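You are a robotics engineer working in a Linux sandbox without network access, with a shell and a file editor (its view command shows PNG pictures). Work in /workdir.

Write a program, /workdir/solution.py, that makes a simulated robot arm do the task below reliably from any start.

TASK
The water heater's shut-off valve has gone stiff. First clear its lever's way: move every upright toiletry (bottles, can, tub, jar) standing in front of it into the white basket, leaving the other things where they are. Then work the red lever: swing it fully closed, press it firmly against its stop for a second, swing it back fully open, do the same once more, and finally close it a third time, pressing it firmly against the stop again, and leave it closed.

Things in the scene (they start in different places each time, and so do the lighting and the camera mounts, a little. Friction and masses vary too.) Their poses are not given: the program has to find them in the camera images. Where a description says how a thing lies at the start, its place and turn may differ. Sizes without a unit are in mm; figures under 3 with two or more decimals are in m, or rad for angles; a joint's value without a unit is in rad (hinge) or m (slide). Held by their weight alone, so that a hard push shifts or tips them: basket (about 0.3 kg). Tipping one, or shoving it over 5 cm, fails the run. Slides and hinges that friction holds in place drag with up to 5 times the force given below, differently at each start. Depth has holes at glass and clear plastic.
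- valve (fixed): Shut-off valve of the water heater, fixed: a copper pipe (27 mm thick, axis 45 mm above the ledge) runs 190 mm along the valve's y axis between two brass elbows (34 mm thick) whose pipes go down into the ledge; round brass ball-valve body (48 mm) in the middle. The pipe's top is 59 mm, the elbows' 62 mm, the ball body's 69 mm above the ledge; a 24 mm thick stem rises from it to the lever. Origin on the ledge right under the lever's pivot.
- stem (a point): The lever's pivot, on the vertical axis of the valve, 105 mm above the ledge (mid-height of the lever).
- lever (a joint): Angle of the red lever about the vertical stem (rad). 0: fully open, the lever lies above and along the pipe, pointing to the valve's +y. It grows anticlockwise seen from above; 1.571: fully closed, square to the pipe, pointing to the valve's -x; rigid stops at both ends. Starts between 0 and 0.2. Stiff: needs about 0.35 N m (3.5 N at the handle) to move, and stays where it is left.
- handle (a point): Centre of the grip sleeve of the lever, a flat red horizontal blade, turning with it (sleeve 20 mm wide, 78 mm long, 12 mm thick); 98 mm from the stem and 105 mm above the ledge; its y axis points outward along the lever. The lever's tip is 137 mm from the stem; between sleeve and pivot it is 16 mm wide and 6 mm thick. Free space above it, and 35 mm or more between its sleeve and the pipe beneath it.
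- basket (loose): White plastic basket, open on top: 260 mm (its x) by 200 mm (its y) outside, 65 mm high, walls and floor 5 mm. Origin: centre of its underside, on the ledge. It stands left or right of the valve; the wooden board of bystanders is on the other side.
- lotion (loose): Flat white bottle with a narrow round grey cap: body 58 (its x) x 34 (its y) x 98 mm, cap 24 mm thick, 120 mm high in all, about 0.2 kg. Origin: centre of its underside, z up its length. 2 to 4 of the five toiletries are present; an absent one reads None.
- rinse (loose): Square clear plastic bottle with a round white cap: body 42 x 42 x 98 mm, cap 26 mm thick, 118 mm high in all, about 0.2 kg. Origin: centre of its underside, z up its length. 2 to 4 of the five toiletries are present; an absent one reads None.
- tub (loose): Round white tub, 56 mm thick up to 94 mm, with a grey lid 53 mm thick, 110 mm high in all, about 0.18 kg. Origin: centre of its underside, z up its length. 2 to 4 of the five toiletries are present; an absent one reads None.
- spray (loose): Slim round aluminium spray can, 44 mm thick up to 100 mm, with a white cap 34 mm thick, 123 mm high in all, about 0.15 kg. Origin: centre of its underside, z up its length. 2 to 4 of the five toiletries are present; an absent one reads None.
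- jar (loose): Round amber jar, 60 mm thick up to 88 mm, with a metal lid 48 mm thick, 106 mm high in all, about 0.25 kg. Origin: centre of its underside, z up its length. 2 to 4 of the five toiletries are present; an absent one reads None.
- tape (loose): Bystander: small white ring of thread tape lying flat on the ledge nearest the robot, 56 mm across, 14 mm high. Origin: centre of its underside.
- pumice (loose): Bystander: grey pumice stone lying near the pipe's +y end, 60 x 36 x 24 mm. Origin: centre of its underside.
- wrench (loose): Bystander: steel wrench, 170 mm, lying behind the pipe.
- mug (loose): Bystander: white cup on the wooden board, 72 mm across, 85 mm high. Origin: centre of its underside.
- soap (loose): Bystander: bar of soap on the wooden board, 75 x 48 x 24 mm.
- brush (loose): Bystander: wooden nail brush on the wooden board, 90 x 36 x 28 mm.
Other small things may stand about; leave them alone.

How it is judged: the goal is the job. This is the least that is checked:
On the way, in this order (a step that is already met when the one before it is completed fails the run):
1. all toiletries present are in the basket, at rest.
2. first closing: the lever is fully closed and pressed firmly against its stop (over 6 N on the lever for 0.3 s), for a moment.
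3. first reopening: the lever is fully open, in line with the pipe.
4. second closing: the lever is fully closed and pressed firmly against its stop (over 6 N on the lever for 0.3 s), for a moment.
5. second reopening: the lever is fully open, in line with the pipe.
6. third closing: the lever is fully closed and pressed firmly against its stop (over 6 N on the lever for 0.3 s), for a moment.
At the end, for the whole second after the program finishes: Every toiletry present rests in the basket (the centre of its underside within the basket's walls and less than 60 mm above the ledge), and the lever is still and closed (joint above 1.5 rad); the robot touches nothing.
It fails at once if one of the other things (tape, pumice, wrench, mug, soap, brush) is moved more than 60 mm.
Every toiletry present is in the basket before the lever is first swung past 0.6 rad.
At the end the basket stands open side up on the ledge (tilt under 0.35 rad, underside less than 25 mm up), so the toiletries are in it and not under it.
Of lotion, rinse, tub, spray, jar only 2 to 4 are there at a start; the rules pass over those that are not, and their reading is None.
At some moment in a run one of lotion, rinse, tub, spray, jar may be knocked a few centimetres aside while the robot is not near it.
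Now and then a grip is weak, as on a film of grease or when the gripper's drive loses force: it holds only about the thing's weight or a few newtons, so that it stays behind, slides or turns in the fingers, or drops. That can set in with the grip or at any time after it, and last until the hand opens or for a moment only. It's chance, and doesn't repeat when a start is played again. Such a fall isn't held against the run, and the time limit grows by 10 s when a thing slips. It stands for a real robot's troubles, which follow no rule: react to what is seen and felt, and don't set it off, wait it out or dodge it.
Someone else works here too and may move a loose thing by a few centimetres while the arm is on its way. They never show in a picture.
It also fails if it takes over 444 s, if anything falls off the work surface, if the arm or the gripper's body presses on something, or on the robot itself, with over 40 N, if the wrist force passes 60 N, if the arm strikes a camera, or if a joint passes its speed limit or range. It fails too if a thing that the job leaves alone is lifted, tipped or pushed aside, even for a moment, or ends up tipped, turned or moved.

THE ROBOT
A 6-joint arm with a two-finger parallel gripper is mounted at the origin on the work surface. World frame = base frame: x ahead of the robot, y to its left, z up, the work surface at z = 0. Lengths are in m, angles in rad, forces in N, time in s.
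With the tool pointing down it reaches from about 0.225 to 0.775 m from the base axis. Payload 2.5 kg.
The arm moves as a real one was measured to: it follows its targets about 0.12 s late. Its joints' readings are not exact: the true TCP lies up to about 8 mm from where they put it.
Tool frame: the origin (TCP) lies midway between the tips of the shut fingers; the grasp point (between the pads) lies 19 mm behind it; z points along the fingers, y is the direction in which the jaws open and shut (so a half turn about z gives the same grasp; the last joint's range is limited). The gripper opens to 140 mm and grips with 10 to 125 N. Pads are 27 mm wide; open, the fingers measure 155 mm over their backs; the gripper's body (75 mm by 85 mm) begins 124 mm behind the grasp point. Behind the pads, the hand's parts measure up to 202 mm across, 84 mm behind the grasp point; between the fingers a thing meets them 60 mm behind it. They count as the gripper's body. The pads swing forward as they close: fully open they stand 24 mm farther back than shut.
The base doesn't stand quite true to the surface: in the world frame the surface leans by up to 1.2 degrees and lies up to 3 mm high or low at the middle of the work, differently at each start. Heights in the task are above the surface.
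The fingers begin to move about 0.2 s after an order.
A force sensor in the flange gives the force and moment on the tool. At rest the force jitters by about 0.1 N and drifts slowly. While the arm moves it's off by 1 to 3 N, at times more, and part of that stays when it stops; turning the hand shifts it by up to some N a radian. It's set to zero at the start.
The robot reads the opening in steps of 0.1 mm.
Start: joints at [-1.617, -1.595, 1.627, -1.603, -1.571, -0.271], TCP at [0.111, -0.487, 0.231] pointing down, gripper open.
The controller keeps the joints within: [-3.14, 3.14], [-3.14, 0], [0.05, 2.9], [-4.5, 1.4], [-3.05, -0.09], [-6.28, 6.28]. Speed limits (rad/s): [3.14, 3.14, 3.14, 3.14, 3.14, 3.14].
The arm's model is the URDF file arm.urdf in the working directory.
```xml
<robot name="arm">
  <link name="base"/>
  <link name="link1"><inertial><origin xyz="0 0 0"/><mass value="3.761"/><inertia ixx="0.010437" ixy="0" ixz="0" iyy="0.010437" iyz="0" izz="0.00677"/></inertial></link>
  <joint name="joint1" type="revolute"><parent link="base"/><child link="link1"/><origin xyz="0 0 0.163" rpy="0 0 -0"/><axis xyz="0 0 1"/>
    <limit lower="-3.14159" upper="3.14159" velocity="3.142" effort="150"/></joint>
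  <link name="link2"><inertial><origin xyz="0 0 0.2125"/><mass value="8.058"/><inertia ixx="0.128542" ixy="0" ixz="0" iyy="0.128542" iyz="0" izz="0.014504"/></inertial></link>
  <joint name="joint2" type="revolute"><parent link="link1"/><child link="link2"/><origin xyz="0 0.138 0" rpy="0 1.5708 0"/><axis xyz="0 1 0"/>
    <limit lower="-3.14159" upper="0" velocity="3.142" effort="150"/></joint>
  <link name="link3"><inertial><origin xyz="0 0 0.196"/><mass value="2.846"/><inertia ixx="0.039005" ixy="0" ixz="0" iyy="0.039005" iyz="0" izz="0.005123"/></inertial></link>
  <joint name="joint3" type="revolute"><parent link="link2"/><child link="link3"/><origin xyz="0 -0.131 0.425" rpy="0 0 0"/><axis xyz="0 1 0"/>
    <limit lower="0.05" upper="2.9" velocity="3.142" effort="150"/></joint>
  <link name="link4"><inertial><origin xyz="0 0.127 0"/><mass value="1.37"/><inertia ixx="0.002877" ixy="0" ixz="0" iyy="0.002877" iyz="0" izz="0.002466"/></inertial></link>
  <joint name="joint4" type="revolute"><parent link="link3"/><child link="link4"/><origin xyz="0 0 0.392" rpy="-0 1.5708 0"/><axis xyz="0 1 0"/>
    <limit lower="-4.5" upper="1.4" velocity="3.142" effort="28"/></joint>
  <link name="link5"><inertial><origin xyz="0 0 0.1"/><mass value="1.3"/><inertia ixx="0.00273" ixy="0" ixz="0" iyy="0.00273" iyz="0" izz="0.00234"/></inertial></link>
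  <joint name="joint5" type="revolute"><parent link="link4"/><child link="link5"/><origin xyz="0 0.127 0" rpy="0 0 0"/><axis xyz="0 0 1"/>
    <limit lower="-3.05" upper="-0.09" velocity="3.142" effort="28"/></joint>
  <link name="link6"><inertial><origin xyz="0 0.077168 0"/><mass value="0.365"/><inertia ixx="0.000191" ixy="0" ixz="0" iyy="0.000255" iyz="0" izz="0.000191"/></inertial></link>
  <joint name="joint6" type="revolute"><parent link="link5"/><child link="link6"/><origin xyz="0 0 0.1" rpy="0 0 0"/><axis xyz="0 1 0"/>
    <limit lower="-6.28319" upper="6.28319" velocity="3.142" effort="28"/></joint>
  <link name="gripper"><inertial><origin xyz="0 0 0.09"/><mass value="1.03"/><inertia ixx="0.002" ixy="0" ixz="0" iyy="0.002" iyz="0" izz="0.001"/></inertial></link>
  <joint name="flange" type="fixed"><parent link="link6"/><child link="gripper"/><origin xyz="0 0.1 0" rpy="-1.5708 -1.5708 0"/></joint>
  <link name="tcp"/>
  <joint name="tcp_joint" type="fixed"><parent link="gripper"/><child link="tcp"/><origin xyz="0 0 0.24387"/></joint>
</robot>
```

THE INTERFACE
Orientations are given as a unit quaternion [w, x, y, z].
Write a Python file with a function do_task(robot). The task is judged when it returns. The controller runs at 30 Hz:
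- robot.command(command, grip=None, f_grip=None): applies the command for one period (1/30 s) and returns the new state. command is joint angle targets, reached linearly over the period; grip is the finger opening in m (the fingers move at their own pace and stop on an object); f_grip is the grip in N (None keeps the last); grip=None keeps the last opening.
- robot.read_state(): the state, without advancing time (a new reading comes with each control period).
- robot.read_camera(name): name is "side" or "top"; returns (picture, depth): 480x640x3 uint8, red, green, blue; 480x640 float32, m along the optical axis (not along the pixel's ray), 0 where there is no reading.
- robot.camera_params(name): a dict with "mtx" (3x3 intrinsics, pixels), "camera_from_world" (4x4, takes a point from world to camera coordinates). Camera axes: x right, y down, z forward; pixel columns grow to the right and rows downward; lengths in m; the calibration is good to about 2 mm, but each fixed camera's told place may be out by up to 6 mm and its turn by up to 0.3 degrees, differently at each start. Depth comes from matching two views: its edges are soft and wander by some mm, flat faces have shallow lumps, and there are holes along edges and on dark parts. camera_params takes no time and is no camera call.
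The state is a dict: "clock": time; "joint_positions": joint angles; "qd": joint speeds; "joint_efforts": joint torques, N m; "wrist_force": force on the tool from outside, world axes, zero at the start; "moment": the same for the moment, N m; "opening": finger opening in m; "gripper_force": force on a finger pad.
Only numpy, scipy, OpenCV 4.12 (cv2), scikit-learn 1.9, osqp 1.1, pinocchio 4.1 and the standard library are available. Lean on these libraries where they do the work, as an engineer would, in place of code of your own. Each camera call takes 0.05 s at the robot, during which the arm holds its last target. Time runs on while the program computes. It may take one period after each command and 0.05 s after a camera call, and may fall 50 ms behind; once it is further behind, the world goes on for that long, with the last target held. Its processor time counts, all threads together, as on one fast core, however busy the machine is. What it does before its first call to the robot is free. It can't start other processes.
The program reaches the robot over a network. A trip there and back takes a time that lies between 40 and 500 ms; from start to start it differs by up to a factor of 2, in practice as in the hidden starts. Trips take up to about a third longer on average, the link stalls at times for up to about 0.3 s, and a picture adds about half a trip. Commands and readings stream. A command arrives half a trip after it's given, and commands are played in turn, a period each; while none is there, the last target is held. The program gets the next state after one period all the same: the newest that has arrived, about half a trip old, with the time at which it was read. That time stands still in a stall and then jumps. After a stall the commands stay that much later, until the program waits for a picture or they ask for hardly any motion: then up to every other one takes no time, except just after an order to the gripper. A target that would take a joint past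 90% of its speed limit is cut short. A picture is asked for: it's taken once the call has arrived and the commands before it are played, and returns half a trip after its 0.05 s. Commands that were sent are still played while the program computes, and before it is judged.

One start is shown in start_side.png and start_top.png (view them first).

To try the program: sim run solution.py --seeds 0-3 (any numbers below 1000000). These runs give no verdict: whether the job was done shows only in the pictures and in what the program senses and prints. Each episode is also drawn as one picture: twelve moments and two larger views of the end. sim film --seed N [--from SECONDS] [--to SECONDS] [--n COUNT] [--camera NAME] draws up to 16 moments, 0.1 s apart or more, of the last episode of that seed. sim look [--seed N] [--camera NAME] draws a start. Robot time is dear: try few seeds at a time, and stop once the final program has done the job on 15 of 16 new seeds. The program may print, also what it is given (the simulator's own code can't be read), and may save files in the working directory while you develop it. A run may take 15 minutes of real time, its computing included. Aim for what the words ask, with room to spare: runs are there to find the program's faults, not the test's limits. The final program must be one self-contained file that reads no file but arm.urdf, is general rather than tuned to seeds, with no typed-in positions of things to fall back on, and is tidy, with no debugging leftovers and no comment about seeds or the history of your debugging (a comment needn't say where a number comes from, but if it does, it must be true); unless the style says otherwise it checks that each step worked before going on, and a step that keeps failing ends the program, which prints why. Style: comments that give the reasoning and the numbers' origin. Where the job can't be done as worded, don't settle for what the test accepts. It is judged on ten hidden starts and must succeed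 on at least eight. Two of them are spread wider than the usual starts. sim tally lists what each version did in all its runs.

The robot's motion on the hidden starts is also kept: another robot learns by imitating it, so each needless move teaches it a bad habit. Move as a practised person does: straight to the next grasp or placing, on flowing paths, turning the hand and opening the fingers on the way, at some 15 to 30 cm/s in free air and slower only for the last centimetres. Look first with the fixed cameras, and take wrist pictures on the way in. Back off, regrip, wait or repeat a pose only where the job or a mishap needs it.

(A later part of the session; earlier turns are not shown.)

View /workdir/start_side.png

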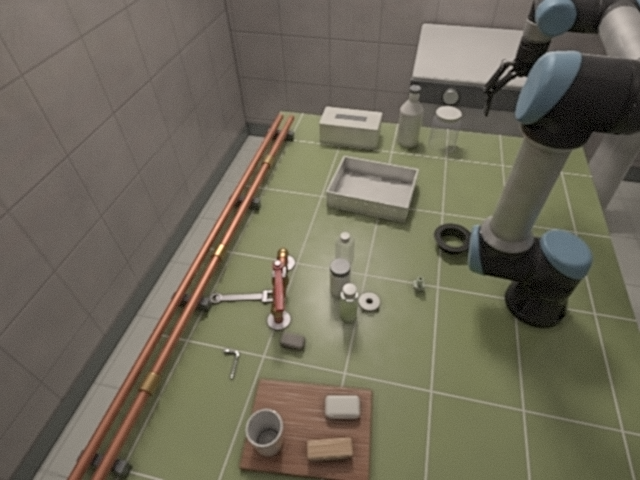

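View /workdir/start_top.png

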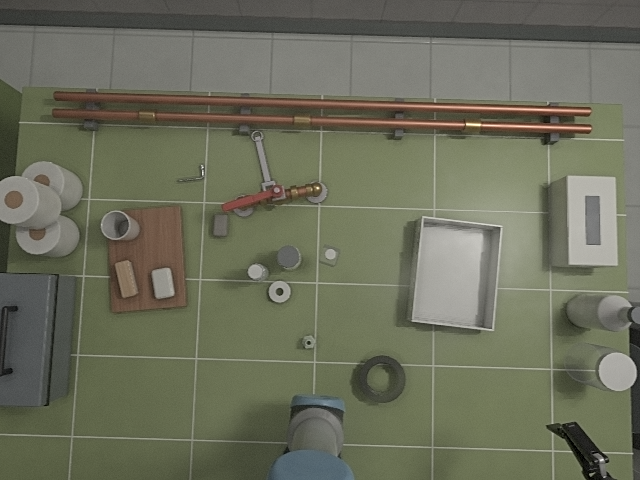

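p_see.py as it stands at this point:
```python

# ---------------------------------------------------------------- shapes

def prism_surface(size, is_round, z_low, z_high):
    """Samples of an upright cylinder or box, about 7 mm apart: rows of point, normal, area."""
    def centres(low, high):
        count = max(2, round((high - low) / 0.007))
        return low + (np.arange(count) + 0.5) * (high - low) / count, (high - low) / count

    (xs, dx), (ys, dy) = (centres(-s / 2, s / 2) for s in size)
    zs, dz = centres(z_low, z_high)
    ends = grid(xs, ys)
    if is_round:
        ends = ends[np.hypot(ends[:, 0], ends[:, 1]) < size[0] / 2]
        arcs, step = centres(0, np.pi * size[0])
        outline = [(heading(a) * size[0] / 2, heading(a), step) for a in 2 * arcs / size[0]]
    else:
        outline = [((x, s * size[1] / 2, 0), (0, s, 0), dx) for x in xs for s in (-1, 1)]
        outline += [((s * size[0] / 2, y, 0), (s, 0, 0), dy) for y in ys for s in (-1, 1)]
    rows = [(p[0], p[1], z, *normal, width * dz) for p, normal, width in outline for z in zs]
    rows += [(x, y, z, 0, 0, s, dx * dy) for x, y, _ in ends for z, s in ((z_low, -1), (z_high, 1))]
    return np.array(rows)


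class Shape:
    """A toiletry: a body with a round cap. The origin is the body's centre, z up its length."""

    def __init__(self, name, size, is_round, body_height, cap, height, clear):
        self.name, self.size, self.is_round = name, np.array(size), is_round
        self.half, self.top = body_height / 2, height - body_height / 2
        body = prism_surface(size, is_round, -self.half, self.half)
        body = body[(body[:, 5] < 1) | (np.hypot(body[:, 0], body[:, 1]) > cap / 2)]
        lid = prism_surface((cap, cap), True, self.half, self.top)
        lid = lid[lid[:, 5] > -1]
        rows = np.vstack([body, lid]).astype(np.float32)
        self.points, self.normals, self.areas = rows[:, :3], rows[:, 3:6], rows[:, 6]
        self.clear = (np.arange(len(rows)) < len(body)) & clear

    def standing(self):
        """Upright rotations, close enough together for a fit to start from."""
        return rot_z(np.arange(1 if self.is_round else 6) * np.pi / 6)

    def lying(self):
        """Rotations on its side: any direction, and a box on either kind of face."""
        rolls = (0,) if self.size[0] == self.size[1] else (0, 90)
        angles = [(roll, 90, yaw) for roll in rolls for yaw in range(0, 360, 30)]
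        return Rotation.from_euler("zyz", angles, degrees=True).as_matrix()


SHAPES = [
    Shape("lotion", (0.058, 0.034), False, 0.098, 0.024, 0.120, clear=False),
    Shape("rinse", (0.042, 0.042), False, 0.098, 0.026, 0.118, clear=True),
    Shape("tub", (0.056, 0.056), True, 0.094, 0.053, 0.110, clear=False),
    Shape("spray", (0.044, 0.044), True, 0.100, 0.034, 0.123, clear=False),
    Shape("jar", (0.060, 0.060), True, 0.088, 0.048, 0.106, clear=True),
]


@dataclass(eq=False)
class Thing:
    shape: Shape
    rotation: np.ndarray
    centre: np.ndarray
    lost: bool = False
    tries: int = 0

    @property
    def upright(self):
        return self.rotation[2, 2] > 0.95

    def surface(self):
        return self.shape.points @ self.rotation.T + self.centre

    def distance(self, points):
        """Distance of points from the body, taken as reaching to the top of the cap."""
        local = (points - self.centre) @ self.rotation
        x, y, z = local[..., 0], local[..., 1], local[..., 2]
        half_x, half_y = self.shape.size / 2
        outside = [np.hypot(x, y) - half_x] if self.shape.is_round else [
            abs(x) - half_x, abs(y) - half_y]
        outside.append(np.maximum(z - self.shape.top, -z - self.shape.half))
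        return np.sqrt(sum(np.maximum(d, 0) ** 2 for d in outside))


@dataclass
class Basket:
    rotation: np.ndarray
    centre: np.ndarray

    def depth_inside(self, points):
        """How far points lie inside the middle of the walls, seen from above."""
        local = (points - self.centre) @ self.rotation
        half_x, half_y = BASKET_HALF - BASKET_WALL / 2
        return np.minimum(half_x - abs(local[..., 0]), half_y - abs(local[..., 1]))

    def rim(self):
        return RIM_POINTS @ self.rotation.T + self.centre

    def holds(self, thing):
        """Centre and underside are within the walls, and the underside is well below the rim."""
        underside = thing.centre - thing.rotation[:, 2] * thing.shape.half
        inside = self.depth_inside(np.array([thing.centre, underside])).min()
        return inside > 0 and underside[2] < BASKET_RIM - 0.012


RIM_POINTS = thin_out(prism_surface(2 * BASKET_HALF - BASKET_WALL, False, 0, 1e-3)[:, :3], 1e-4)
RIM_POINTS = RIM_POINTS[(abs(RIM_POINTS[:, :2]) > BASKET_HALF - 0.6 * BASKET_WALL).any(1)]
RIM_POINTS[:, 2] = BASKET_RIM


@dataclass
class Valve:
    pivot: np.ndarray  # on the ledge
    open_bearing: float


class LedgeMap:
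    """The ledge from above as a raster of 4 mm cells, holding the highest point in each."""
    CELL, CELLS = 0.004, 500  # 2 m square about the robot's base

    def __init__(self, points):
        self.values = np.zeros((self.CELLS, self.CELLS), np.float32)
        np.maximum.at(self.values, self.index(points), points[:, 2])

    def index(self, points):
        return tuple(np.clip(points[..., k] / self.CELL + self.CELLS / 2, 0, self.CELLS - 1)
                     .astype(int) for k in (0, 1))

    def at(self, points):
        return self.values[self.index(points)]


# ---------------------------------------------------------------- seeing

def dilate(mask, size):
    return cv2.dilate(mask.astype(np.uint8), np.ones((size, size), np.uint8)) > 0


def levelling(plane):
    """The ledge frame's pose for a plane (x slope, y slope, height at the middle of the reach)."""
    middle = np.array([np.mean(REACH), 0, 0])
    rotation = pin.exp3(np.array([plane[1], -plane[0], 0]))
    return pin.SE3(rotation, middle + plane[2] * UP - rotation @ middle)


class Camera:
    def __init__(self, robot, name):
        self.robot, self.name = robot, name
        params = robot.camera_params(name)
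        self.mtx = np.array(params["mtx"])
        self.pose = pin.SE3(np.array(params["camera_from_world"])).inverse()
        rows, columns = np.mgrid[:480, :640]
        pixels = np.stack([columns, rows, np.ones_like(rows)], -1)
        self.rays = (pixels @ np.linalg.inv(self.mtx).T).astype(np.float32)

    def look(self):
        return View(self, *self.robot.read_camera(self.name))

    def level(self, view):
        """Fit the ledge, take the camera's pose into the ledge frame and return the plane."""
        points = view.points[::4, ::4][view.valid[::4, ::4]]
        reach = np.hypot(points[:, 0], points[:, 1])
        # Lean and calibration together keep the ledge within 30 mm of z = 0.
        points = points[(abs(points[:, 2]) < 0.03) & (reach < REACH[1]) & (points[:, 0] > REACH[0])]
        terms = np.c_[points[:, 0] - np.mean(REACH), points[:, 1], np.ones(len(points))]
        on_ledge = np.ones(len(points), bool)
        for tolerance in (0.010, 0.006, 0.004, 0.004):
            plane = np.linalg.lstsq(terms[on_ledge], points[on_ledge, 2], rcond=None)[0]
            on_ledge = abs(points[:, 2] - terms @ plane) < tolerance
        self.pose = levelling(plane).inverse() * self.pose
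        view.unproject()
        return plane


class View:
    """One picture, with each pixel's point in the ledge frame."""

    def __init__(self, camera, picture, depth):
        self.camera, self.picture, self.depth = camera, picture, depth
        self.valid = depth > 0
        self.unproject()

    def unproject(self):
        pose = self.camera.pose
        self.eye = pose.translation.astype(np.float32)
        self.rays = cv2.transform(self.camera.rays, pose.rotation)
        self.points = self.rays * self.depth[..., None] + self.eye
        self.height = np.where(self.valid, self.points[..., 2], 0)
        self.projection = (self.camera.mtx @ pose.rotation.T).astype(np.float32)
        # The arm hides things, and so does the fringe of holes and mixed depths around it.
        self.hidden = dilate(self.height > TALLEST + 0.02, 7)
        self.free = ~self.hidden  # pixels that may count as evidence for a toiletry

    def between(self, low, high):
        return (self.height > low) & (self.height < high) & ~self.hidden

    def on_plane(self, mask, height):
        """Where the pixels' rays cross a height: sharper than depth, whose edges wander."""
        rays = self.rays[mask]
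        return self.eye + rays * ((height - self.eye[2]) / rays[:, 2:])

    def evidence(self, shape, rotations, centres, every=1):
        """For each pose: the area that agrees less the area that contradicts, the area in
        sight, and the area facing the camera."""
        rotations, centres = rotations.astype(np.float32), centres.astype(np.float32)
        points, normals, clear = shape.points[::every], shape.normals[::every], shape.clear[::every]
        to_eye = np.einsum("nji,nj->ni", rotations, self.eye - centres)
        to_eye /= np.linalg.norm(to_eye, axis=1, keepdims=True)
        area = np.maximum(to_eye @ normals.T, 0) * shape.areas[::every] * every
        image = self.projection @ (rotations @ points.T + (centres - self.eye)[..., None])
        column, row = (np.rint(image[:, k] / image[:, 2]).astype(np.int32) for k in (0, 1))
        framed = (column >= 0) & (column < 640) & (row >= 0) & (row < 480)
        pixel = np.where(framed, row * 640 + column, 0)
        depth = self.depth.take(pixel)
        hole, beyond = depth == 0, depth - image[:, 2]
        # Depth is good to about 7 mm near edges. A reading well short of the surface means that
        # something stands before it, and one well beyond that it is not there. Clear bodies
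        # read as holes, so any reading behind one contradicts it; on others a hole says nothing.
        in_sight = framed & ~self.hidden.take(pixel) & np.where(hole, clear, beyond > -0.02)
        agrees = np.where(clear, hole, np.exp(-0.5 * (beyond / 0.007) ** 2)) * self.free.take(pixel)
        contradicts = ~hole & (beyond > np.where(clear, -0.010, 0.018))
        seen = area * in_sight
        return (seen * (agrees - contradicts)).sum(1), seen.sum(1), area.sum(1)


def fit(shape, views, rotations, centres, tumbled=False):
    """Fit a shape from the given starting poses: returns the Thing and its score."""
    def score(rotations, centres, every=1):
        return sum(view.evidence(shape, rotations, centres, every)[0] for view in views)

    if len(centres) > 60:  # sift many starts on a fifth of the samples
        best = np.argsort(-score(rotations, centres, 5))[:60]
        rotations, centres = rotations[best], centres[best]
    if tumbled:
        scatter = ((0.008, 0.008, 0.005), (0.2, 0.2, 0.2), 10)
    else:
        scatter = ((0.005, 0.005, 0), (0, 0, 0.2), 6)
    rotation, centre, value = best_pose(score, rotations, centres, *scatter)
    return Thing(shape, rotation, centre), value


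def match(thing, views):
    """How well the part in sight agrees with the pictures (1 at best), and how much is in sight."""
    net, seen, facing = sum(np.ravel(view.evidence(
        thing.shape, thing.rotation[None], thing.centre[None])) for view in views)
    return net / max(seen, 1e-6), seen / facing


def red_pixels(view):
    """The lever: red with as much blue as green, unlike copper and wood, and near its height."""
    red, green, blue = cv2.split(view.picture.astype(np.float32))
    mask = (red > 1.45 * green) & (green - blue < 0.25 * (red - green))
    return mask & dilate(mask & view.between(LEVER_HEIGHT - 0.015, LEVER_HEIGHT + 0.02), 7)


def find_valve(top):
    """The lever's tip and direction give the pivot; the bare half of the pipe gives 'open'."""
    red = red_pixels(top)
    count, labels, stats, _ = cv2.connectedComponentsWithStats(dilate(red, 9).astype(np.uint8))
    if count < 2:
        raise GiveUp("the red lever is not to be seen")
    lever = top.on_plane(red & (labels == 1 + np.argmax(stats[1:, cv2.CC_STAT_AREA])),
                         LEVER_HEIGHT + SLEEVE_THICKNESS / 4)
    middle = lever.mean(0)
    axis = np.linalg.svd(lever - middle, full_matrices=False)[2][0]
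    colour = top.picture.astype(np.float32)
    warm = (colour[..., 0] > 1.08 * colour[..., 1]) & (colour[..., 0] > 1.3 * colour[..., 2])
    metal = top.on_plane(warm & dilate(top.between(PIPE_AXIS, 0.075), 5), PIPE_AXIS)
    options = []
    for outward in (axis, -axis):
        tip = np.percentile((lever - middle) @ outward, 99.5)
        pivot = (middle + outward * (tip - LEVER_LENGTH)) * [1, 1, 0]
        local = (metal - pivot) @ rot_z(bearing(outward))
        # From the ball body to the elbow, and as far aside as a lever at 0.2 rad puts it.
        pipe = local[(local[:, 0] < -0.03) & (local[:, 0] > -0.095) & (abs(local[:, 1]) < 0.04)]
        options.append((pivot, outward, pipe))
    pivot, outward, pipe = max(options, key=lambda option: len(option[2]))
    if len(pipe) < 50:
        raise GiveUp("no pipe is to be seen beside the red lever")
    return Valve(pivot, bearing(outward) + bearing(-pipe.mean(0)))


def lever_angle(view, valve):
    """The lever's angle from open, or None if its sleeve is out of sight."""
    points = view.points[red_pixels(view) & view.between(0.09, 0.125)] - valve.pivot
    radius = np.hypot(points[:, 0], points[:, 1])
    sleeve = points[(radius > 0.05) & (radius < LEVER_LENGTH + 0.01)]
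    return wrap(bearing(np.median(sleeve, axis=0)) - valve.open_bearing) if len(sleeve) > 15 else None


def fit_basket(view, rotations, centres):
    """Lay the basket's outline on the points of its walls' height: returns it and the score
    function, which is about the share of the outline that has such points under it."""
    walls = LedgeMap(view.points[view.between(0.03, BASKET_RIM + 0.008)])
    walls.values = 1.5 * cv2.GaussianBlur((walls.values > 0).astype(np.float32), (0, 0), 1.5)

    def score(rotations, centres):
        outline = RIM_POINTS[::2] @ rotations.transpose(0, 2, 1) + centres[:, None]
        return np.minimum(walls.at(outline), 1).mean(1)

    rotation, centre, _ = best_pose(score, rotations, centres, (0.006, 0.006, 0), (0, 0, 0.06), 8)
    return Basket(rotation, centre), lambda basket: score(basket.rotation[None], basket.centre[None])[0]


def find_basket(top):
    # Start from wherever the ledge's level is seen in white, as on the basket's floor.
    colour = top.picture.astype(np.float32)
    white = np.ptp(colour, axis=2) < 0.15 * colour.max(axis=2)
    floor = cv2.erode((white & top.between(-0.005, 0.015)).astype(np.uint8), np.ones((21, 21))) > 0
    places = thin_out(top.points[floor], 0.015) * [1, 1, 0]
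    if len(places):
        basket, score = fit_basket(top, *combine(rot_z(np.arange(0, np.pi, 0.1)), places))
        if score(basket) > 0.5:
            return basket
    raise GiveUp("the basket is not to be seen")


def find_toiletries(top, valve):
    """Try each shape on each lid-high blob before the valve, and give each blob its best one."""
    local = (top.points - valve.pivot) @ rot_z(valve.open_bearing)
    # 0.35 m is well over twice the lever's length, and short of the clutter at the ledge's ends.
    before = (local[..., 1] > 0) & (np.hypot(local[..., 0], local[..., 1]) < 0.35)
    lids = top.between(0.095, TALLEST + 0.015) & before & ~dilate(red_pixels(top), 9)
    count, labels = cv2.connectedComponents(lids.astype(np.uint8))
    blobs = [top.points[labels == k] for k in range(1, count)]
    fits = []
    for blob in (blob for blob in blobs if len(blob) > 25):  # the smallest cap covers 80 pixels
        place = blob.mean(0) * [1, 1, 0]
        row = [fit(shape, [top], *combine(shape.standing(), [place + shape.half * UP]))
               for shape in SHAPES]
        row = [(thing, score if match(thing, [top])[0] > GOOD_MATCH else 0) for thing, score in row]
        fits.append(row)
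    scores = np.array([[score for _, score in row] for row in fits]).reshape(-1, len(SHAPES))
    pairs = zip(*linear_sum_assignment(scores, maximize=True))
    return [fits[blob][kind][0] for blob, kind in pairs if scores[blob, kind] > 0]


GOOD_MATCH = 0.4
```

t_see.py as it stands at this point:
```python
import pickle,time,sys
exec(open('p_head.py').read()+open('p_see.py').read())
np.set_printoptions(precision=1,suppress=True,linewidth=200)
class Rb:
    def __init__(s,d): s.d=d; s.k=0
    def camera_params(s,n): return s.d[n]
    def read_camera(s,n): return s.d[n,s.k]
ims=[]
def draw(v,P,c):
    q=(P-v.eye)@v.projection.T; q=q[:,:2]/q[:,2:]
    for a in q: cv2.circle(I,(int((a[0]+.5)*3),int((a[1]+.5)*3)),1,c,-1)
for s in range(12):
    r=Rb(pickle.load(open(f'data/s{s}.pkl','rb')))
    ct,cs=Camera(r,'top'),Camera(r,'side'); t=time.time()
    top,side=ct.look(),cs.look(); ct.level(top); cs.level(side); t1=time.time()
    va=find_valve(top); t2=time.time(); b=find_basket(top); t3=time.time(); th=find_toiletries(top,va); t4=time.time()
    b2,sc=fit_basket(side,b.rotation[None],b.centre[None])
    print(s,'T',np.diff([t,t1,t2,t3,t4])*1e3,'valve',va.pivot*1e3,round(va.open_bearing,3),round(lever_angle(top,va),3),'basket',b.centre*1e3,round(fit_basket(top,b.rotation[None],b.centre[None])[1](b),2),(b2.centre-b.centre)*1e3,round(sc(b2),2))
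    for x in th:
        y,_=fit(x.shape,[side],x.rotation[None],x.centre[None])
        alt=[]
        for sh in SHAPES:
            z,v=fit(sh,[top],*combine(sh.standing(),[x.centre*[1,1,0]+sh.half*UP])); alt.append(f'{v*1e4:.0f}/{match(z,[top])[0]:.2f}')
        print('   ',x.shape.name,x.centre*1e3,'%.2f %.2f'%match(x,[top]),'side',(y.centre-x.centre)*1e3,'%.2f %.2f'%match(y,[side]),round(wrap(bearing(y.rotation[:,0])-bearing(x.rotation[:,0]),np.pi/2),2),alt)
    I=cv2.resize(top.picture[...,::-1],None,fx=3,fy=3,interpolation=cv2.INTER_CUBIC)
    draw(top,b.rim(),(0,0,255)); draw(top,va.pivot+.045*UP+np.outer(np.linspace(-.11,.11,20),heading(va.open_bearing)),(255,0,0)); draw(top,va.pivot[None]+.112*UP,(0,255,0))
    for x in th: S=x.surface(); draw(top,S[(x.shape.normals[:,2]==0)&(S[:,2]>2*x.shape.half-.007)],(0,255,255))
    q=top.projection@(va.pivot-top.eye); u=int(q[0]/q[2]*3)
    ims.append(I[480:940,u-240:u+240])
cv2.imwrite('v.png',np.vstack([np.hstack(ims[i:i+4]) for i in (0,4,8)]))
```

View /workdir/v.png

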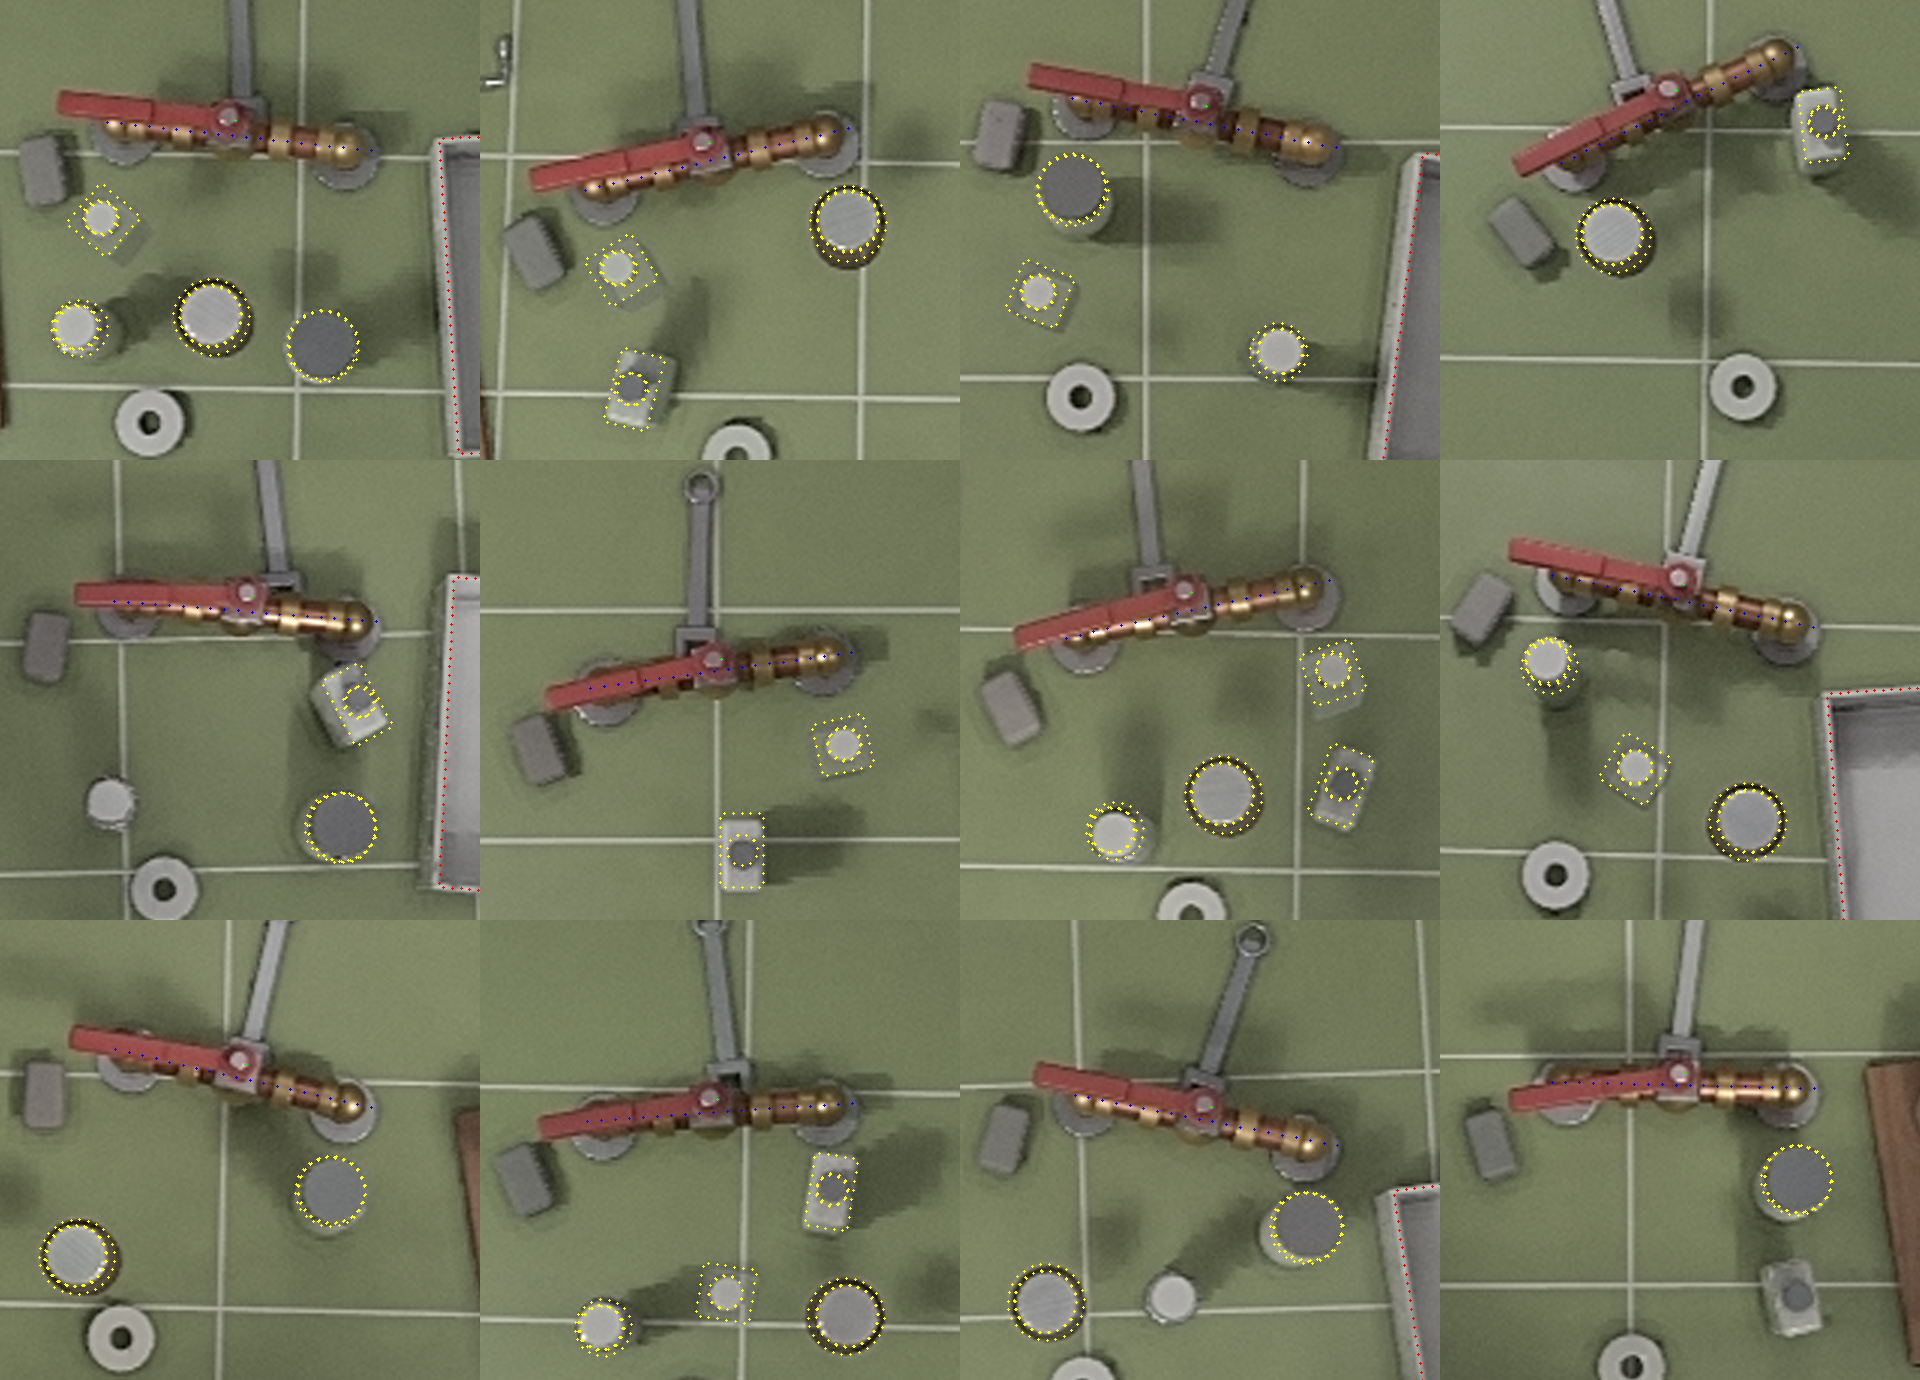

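```bash
cd /workdir; python - <<'E'
s=open('p_see.py').read()
s=s.replace('''        self.valid = depth > 0
''','''        self.valid = depth > 0
        self.nearest = cv2.erode(np.where(self.valid, depth, np.inf), np.ones((3, 3), np.uint8))
''')
s=s.replace('''        contradicts = ~hole & (beyond > np.where(clear, -0.010, 0.018))
''','''        gone = self.nearest.take(pixel) - image[:, 2] > 0.015  # a pixel's grace for soft edges
        contradicts = ~hole & np.where(clear, beyond > -0.010, gone)
''')
s=s.replace('''        tip = np.percentile((lever - middle) @ outward, 99.5)
''','''        tip = np.percentile((lever - middle) @ outward, 99.5) + 0.002  # the blurred last pixel
''')
i=s.index('def find_toiletries')
s=s[:i]+'''def find_toiletries(top, side, valve):
    """Try each shape on each lid-high blob before the valve, and give each blob its best one.

    The cameras disagree by some mm, so each is fitted by itself: returns (top, side) pairs.
    """
    local = (top.points - valve.pivot) @ rot_z(valve.open_bearing)
    # 0.35 m is well over twice the lever's length, and short of the clutter at the ledge's ends.
    before = (local[..., 1] > 0) & (np.hypot(local[..., 0], local[..., 1]) < 0.35)
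    lids = top.between(0.095, TALLEST + 0.015) & before & ~dilate(red_pixels(top), 9)
    count, labels, stats, _ = cv2.connectedComponentsWithStats(lids.astype(np.uint8))
    pairs, scores = {}, np.zeros((count, len(SHAPES)))
    for blob in range(1, count):
        if stats[blob, cv2.CC_STAT_AREA] < 25:  # the smallest cap covers about 80 pixels
            continue
        place = top.points[labels == blob].mean(0) * [1, 1, 0]
        around = place + grid(*[(-0.01, 0, 0.01)] * 2)
        for kind, shape in enumerate(SHAPES):
            above, score = fit(shape, [top], *combine(shape.standing(), [place + shape.half * UP]))
            aside, more = fit(shape, [side], *combine(above.rotation, around + shape.half * UP))
            pairs[blob, kind] = above, aside
            if (match(above, [top])[0] + match(aside, [side])[0]) / 2 > GOOD_MATCH:
                scores[blob, kind] = score + more
    chosen = zip(*linear_sum_assignment(scores, maximize=True))
    return [pairs[key] for key in chosen if scores[key] > 0]


def wrist_offset(view, tcp):
    """How far, horizontally, the wrist is seen to be from the vertical through tcp."""
    local = view.points[view.valid & view.hidden] - tcp
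    # The coupling and last link form a plain cylinder here (measured with the side camera).
    ring = local[(local[:, 2] > 0.225) & (local[:, 2] < 0.295)][:, :2]
    ring = ring[abs(np.linalg.norm(ring, axis=1) - WRIST_RADIUS) < 0.025]
    if len(ring) < 150:
        return None
    return least_squares(lambda centre: np.linalg.norm(ring - centre, axis=1) - WRIST_RADIUS,
                         np.zeros(2), loss="cauchy", f_scale=0.002, x_scale=0.005).x
'''
s=s.replace('''# ---------------------------------------------------------------- seeing
''','''# ---------------------------------------------------------------- seeing

GOOD_MATCH = 0.45
WRIST_RADIUS = 0.0375

''')
open('p_see.py','w').write(s)
t=open('t_see.py').read()
t=t.replace("th=find_toiletries(top,va);","pp=find_toiletries(top,side,va); th=[a for a,_ in pp];")
t=t.replace("alt.append(f'{v*1e4:.0f}/{match(z,[top])[0]:.2f}')","z2,v2=fit(sh,[side],z.rotation[None],z.centre[None]); alt.append(f'{(v+v2)*1e4:.0f}/{(match(z,[top])[0]+match(z2,[side])[0])/2:.2f}')")
t+='''
print('tall', [round(float(top.height[top.points[...,1]*k>.45].max()),3) for k in (1,-1)], top.height[(top.points[...,1]<-.45)&(top.points[...,0]>.22)].max())
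d=pickle.load(open('data/e1.pkl','rb')); r=Rb(d); cs=Camera(r,'side')
for k in (1,2,3,4):
    r.k=k; v=cs.look(); tcp=d['fk',k][0]
    local = v.points[v.valid] - tcp
    ring = local[(local[:, 2] > 0.225) & (local[:, 2] < 0.295)][:, :2]; ring = ring[abs(np.linalg.norm(ring, axis=1) - WRIST_RADIUS) < 0.025]
    print(len(ring),wrist_offset(v,tcp)*1e3, 1e3*least_squares(lambda c: np.linalg.norm(ring - c[:2], axis=1) - c[2],[0,0,.037], loss="cauchy", f_scale=0.002, x_scale=0.005).x)
'''
open('t_see.py','w').write(t)
E
OMP_NUM_THREADS=1 python t_see.py
```

```text
Traceback (most recent call last):
  File "/workdir/t_see.py", line 16, in <module>
    va=find_valve(top); t2=time.time(); b=find_basket(top); t3=time.time(); pp=find_toiletries(top,side,va); th=[a for a,_ in pp]; t4=time.time()
                                                                               ~~~~~~~~~~~~~~~^^^^^^^^^^^^^
  File "<string>", line 432, in find_toiletries
  File "<string>", line 334, in fit
  File "<string>", line 78, in best_pose
  File "<string>", line 325, in score
  File "<string>", line 325, in <genexpr>
  File "<string>", line 302, in evidence
ValueError: operands could not be broadcast together with remapped shapes [original->remapped]: (9,3,3)->(9,3,3) (27,3)->(27,newaxis,3)
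```

```bash
cd /workdir; sed -i 's/combine(above.rotation, around/combine([above.rotation], around/' p_see.py; OMP_NUM_THREADS=1 python t_see.py
```

```text
0 T [ 32.5  14.1  71.3 163.8] valve [658.4  53.1   0. ] 1.474 0.017 basket [ 532.8 -218.3    0. ] 0.88 [-1.2 -0.6  0. ] 0.75
    rinse [581.  154.3  49. ] 0.97 0.96 side [-3.5 -0.4  0. ] 0.89 0.97 -0.01 ['5/0.19', '67/0.94', '-5/-0.15', '5/0.28', '21/0.18']
    jar [506.7  68.4  44. ] 0.80 0.99 side [-2.2 -0.8  0. ] 0.85 0.84 -0.49 ['17/0.45', '30/0.38', '22/0.55', '10/0.24', '74/0.83']
    spray [495.8 170.7  50. ] 0.61 0.90 side [-1.7  1.2  0. ] 0.80 0.86 0.18 ['27/0.41', '9/0.19', '20/0.22', '44/0.70', '-13/-0.16']
    tub [482.5 -18.4  47. ] 0.79 0.83 side [-0.6  2.2  0. ] 0.75 0.83 0.22 ['34/0.48', '8/0.20', '57/0.77', '35/0.51', '22/0.30']
1 T [ 30.7   9.7  52.8 124.1] valve [638.9 129.9   0. ] 1.826 -0.043 basket [ 430.  -256.1    0. ] 0.91 [ 2.6 -2.9  0. ] 0.79
    jar [583.   20.4  44. ] 0.81 0.99 side [ 2.6 -8.2  0. ] 0.89 0.93 -0.0 ['16/0.41', '38/0.40', '24/0.53', '7/0.18', '83/0.83']
    rinse [542.3 196.2  49. ] 0.91 1.00 side [ 2.9 -9.9  0. ] 0.89 0.96 -0.12 ['6/0.22', '62/0.91', '-6/-0.15', '7/0.39', '18/0.19']
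    lotion [449.6 182.5  49. ] 0.65 0.96 side [ 5.9 -8.8  0. ] 0.80 0.89 0.05 ['59/0.72', '-31/-0.50', '23/0.23', '28/0.41', '-33/-0.34']
2 T [ 24.5   8.7  49.6 121. ] valve [661.8 -44.4   0. ] 1.379 -0.019 basket [ 491.5 -299.8    0. ] 0.91 [ 4.8 10.8  0. ] 0.83
    tub [597.9  58.5  47. ] 0.72 0.89 side [2.8 2.  0. ] 0.83 0.90 -0.22 ['39/0.47', '8/0.19', '67/0.78', '40/0.53', '21/0.30']
    rinse [517.5  83.5  49. ] 0.97 1.00 side [2.  2.8 0. ] 0.85 0.97 0.1 ['6/0.21', '64/0.92', '-5/-0.16', '7/0.47', '24/0.21']
    spray [ 471.6 -100.6   50. ] 0.51 0.87 side [4.1 2.2 0. ] 0.81 0.86 -0.21 ['21/0.25', '1/0.02', '18/0.14', '44/0.67', '-39/-0.42']
3 T [32.2  8.  47.  84.7] valve [662.9  21.3   0. ] 2.046 -0.033 basket [ 478.9 -441.7    0. ] 0.89 [2.9 8.  0. ] 0.81
    lotion [641.1 -97.3  49. ] 0.53 0.88 side [3.9 7.2 0. ] 0.75 0.89 0.03 ['57/0.65', '-2/-0.02', '30/0.28', '30/0.40', '-11/-0.14']
    jar [551.5  70.3  44. ] 0.82 0.97 side [2.6 3.6 0. ] 0.86 0.95 0.22 ['18/0.43', '36/0.41', '26/0.63', '14/0.35', '82/0.84']
4 T [ 28.4   7.8  45.4 123.5] valve [ 661.7 -102.4    0. ] 1.467 0.052 basket [ 545.4 -360.     0. ] 0.85 [ 3.5 -2.5  0. ] 0.71
    lotion [ 578.5 -184.7   49. ] 0.57 0.89 side [ 4.2 -4.4  0. ] 0.66 0.89 0.18 ['56/0.61', '-12/-0.31', '30/0.25', '30/0.37', '-25/-0.27']
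    spray [504.9  13.1  50. ] 0.46 0.75 side [ 1.5 -5.   0. ] 0.76 0.93 0.14 ['28/0.36', '-0/0.01', '18/0.11', '41/0.64', '-24/-0.30']
    tub [ 479.8 -170.6   47. ] 0.70 0.91 side [ 3.2 -5.8  0. ] 0.73 0.86 -0.2 ['39/0.49', '9/0.17', '62/0.72', '38/0.53', '16/0.20']
5 T [28.2  8.5 52.4 91.3] valve [590.1  -2.2   0. ] 1.706 0.092 basket [454.3 381.3   0. ] 0.92 [ 2.6 -4.4  0. ] 0.84
    rinse [ 523.  -100.7   49. ] 0.94 1.00 side [ 4.3 -1.5  0. ] 0.88 0.94 -0.25 ['7/0.27', '62/0.92', '-8/-0.22', '4/0.29', '20/0.17']
    lotion [439.  -19.9  49. ] 0.48 0.94 side [ 4.3 -2.5  0. ] 0.73 0.89 -0.02 ['48/0.59', '-8/-0.09', '22/0.19', '26/0.38', '-24/-0.18']
6 T [ 24.2   8.8  48.3 167.3] valve [659.8  85.5   0. ] 1.812 0.019 basket [569.3 473.4   0. ] 0.63 [5.8 0.3 0. ] 0.65
    rinse [603.5 -26.6  49. ] 0.92 0.98 side [-0.9  3.1  0. ] 0.91 0.96 0.1 ['-5/-0.09', '66/0.95', '-9/-0.25', '8/0.52', '21/0.18']
    lotion [514.4 -35.7  49. ] 0.53 0.89 side [0.2 3.6 0. ] 0.70 0.69 -0.02 ['43/0.61', '2/0.05', '15/0.17', '17/0.32', '-9/-0.12']
    jar [506.8  58.3  44. ] 0.82 1.00 side [1.1 2.6 0. ] 0.81 0.77 0.46 ['17/0.46', '29/0.43', '23/0.59', '12/0.29', '70/0.85']
    spray [476.8 138.2  50. ] 0.56 0.83 side [-0.9  3.3  0. ] 0.83 0.91 0.02 ['30/0.40', '7/0.16', '21/0.20', '45/0.67', '-9/-0.10']
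7 T [ 30.9   9.   48.8 125.5] valve [659.2 -13.7   0. ] 1.4 -0.023 basket [ 463.4 -242.2    0. ] 0.9 [4.3 4.7 0. ] 0.81
    spray [593.6  88.5  50. ] 0.63 0.94 side [5.5 5.7 0. ] 0.69 0.92 -0.52 ['23/0.28', '-6/-0.09', '18/0.16', '45/0.66', '-32/-0.39']
    rinse [515.5  17.6  49. ] 0.94 1.00 side [1.7 4.3 0. ] 0.86 0.97 -0.11 ['7/0.24', '65/0.90', '-1/-0.05', '7/0.40', '30/0.25']
    jar [476.  -71.2  44. ] 0.85 0.99 side [5.3 5.7 0. ] 0.87 0.96 -0.58 ['19/0.48', '39/0.41', '25/0.61', '13/0.32', '84/0.85']
8 T [22.1  9.5 49.8 92.5] valve [641. -17.   0.] 1.372 0.054 basket [552.3 333.8   0. ] 0.88 [-1.  -4.9  0. ] 0.93
    tub [542.1 -89.7  47. ] 0.70 0.86 side [-1.  -5.2  0. ] 0.71 0.89 0.16 ['40/0.50', '-19/-0.16', '59/0.71', '40/0.55', '15/0.19']
    jar [486.9 111.8  44. ] 0.86 0.99 side [-1.8 -1.7  0. ] 0.84 0.94 0.18 ['20/0.48', '35/0.41', '22/0.52', '14/0.36', '77/0.81']
9 T [ 30.2   8.6  50.  160.6] valve [628.3  27.1   0. ] 1.659 0.07 basket [446.7 410.4   0. ] 0.93 [-6.4 -2.6  0. ] 0.93
    lotion [558.5 -65.2  49. ] 0.64 0.90 side [-1.4 -0.1  0. ] 0.75 0.89 -0.02 ['59/0.69', '-7/-0.09', '29/0.28', '32/0.46', '-22/-0.20']
    rinse [479.1  16.1  49. ] 0.98 1.00 side [-5.7 -3.4  0. ] 0.90 0.80 -0.13 ['6/0.30', '56/0.94', '-1/0.02', '6/0.45', '23/0.23']
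    jar [461.3 -78.2  44. ] 0.77 0.99 side [-2.2  2.9  0. ] 0.80 0.89 0.18 ['16/0.40', '30/0.32', '20/0.51', '12/0.31', '73/0.80']
    spray [449.8 110.3  50. ] 0.59 0.81 side [-3.3 -1.3  0. ] 0.79 0.88 0.04 ['27/0.43', '11/0.25', '19/0.20', '43/0.70', '-11/-0.17']
10 T [ 27.5   9.2  49.8 127.2] valve [602.8 -99.1   0. ] 1.344 0.011 basket [ 419.8 -356.7    0. ] 0.93 [7.6 0.2 0. ] 0.74
    tub [ 508.5 -171.8   47. ] 0.71 0.92 side [ 8.9 -0.5  0. ] 0.76 0.83 -0.02 ['40/0.51', '8/0.18', '62/0.74', '41/0.55', '25/0.35']
    jar [454.6  32.4  44. ] 0.77 0.99 side [6.8 1.  0. ] 0.91 0.94 0.33 ['19/0.49', '35/0.34', '22/0.52', '6/0.14', '79/0.84']
    spray [454.8 -66.7  50. ] 0.46 0.91 side [7.2 1.  0. ] 0.70 0.65 0.13 ['22/0.43', '2/0.02', '6/0.06', '31/0.58', '-24/-0.31']
11 T [21.2  8.5 48.8 81.3] valve [609.5 -42.    0. ] 1.548 0.157 basket [417.3 424.1   0. ] 0.88 [14.2 -4.5  0. ] 0.74
    tub [ 526.  -133.8   47. ] 0.73 0.85 side [15.  -2.1  0. ] 0.76 0.91 -0.07 ['42/0.51', '5/0.12', '64/0.73', '44/0.57', '9/0.13']
    lotion [ 431.6 -129.5   49. ] 0.50 0.91 side [15.6 -6.   0. ] 0.70 0.86 -0.01 ['50/0.61', '-17/-0.28', '26/0.23', '27/0.37', '-40/-0.38']
tall [0.205, 0.49] 0.22506177
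747 [-0.8 -3.2] [-1.6  1.8 33.1]
732 [ 0. -4.] [-1.4  1.7 32.3]
751 [-2.1 -4. ] [-2.9 -0.  33.9]
831 [-0.9 -4.5] [-2.2 -2.  35. ]
```

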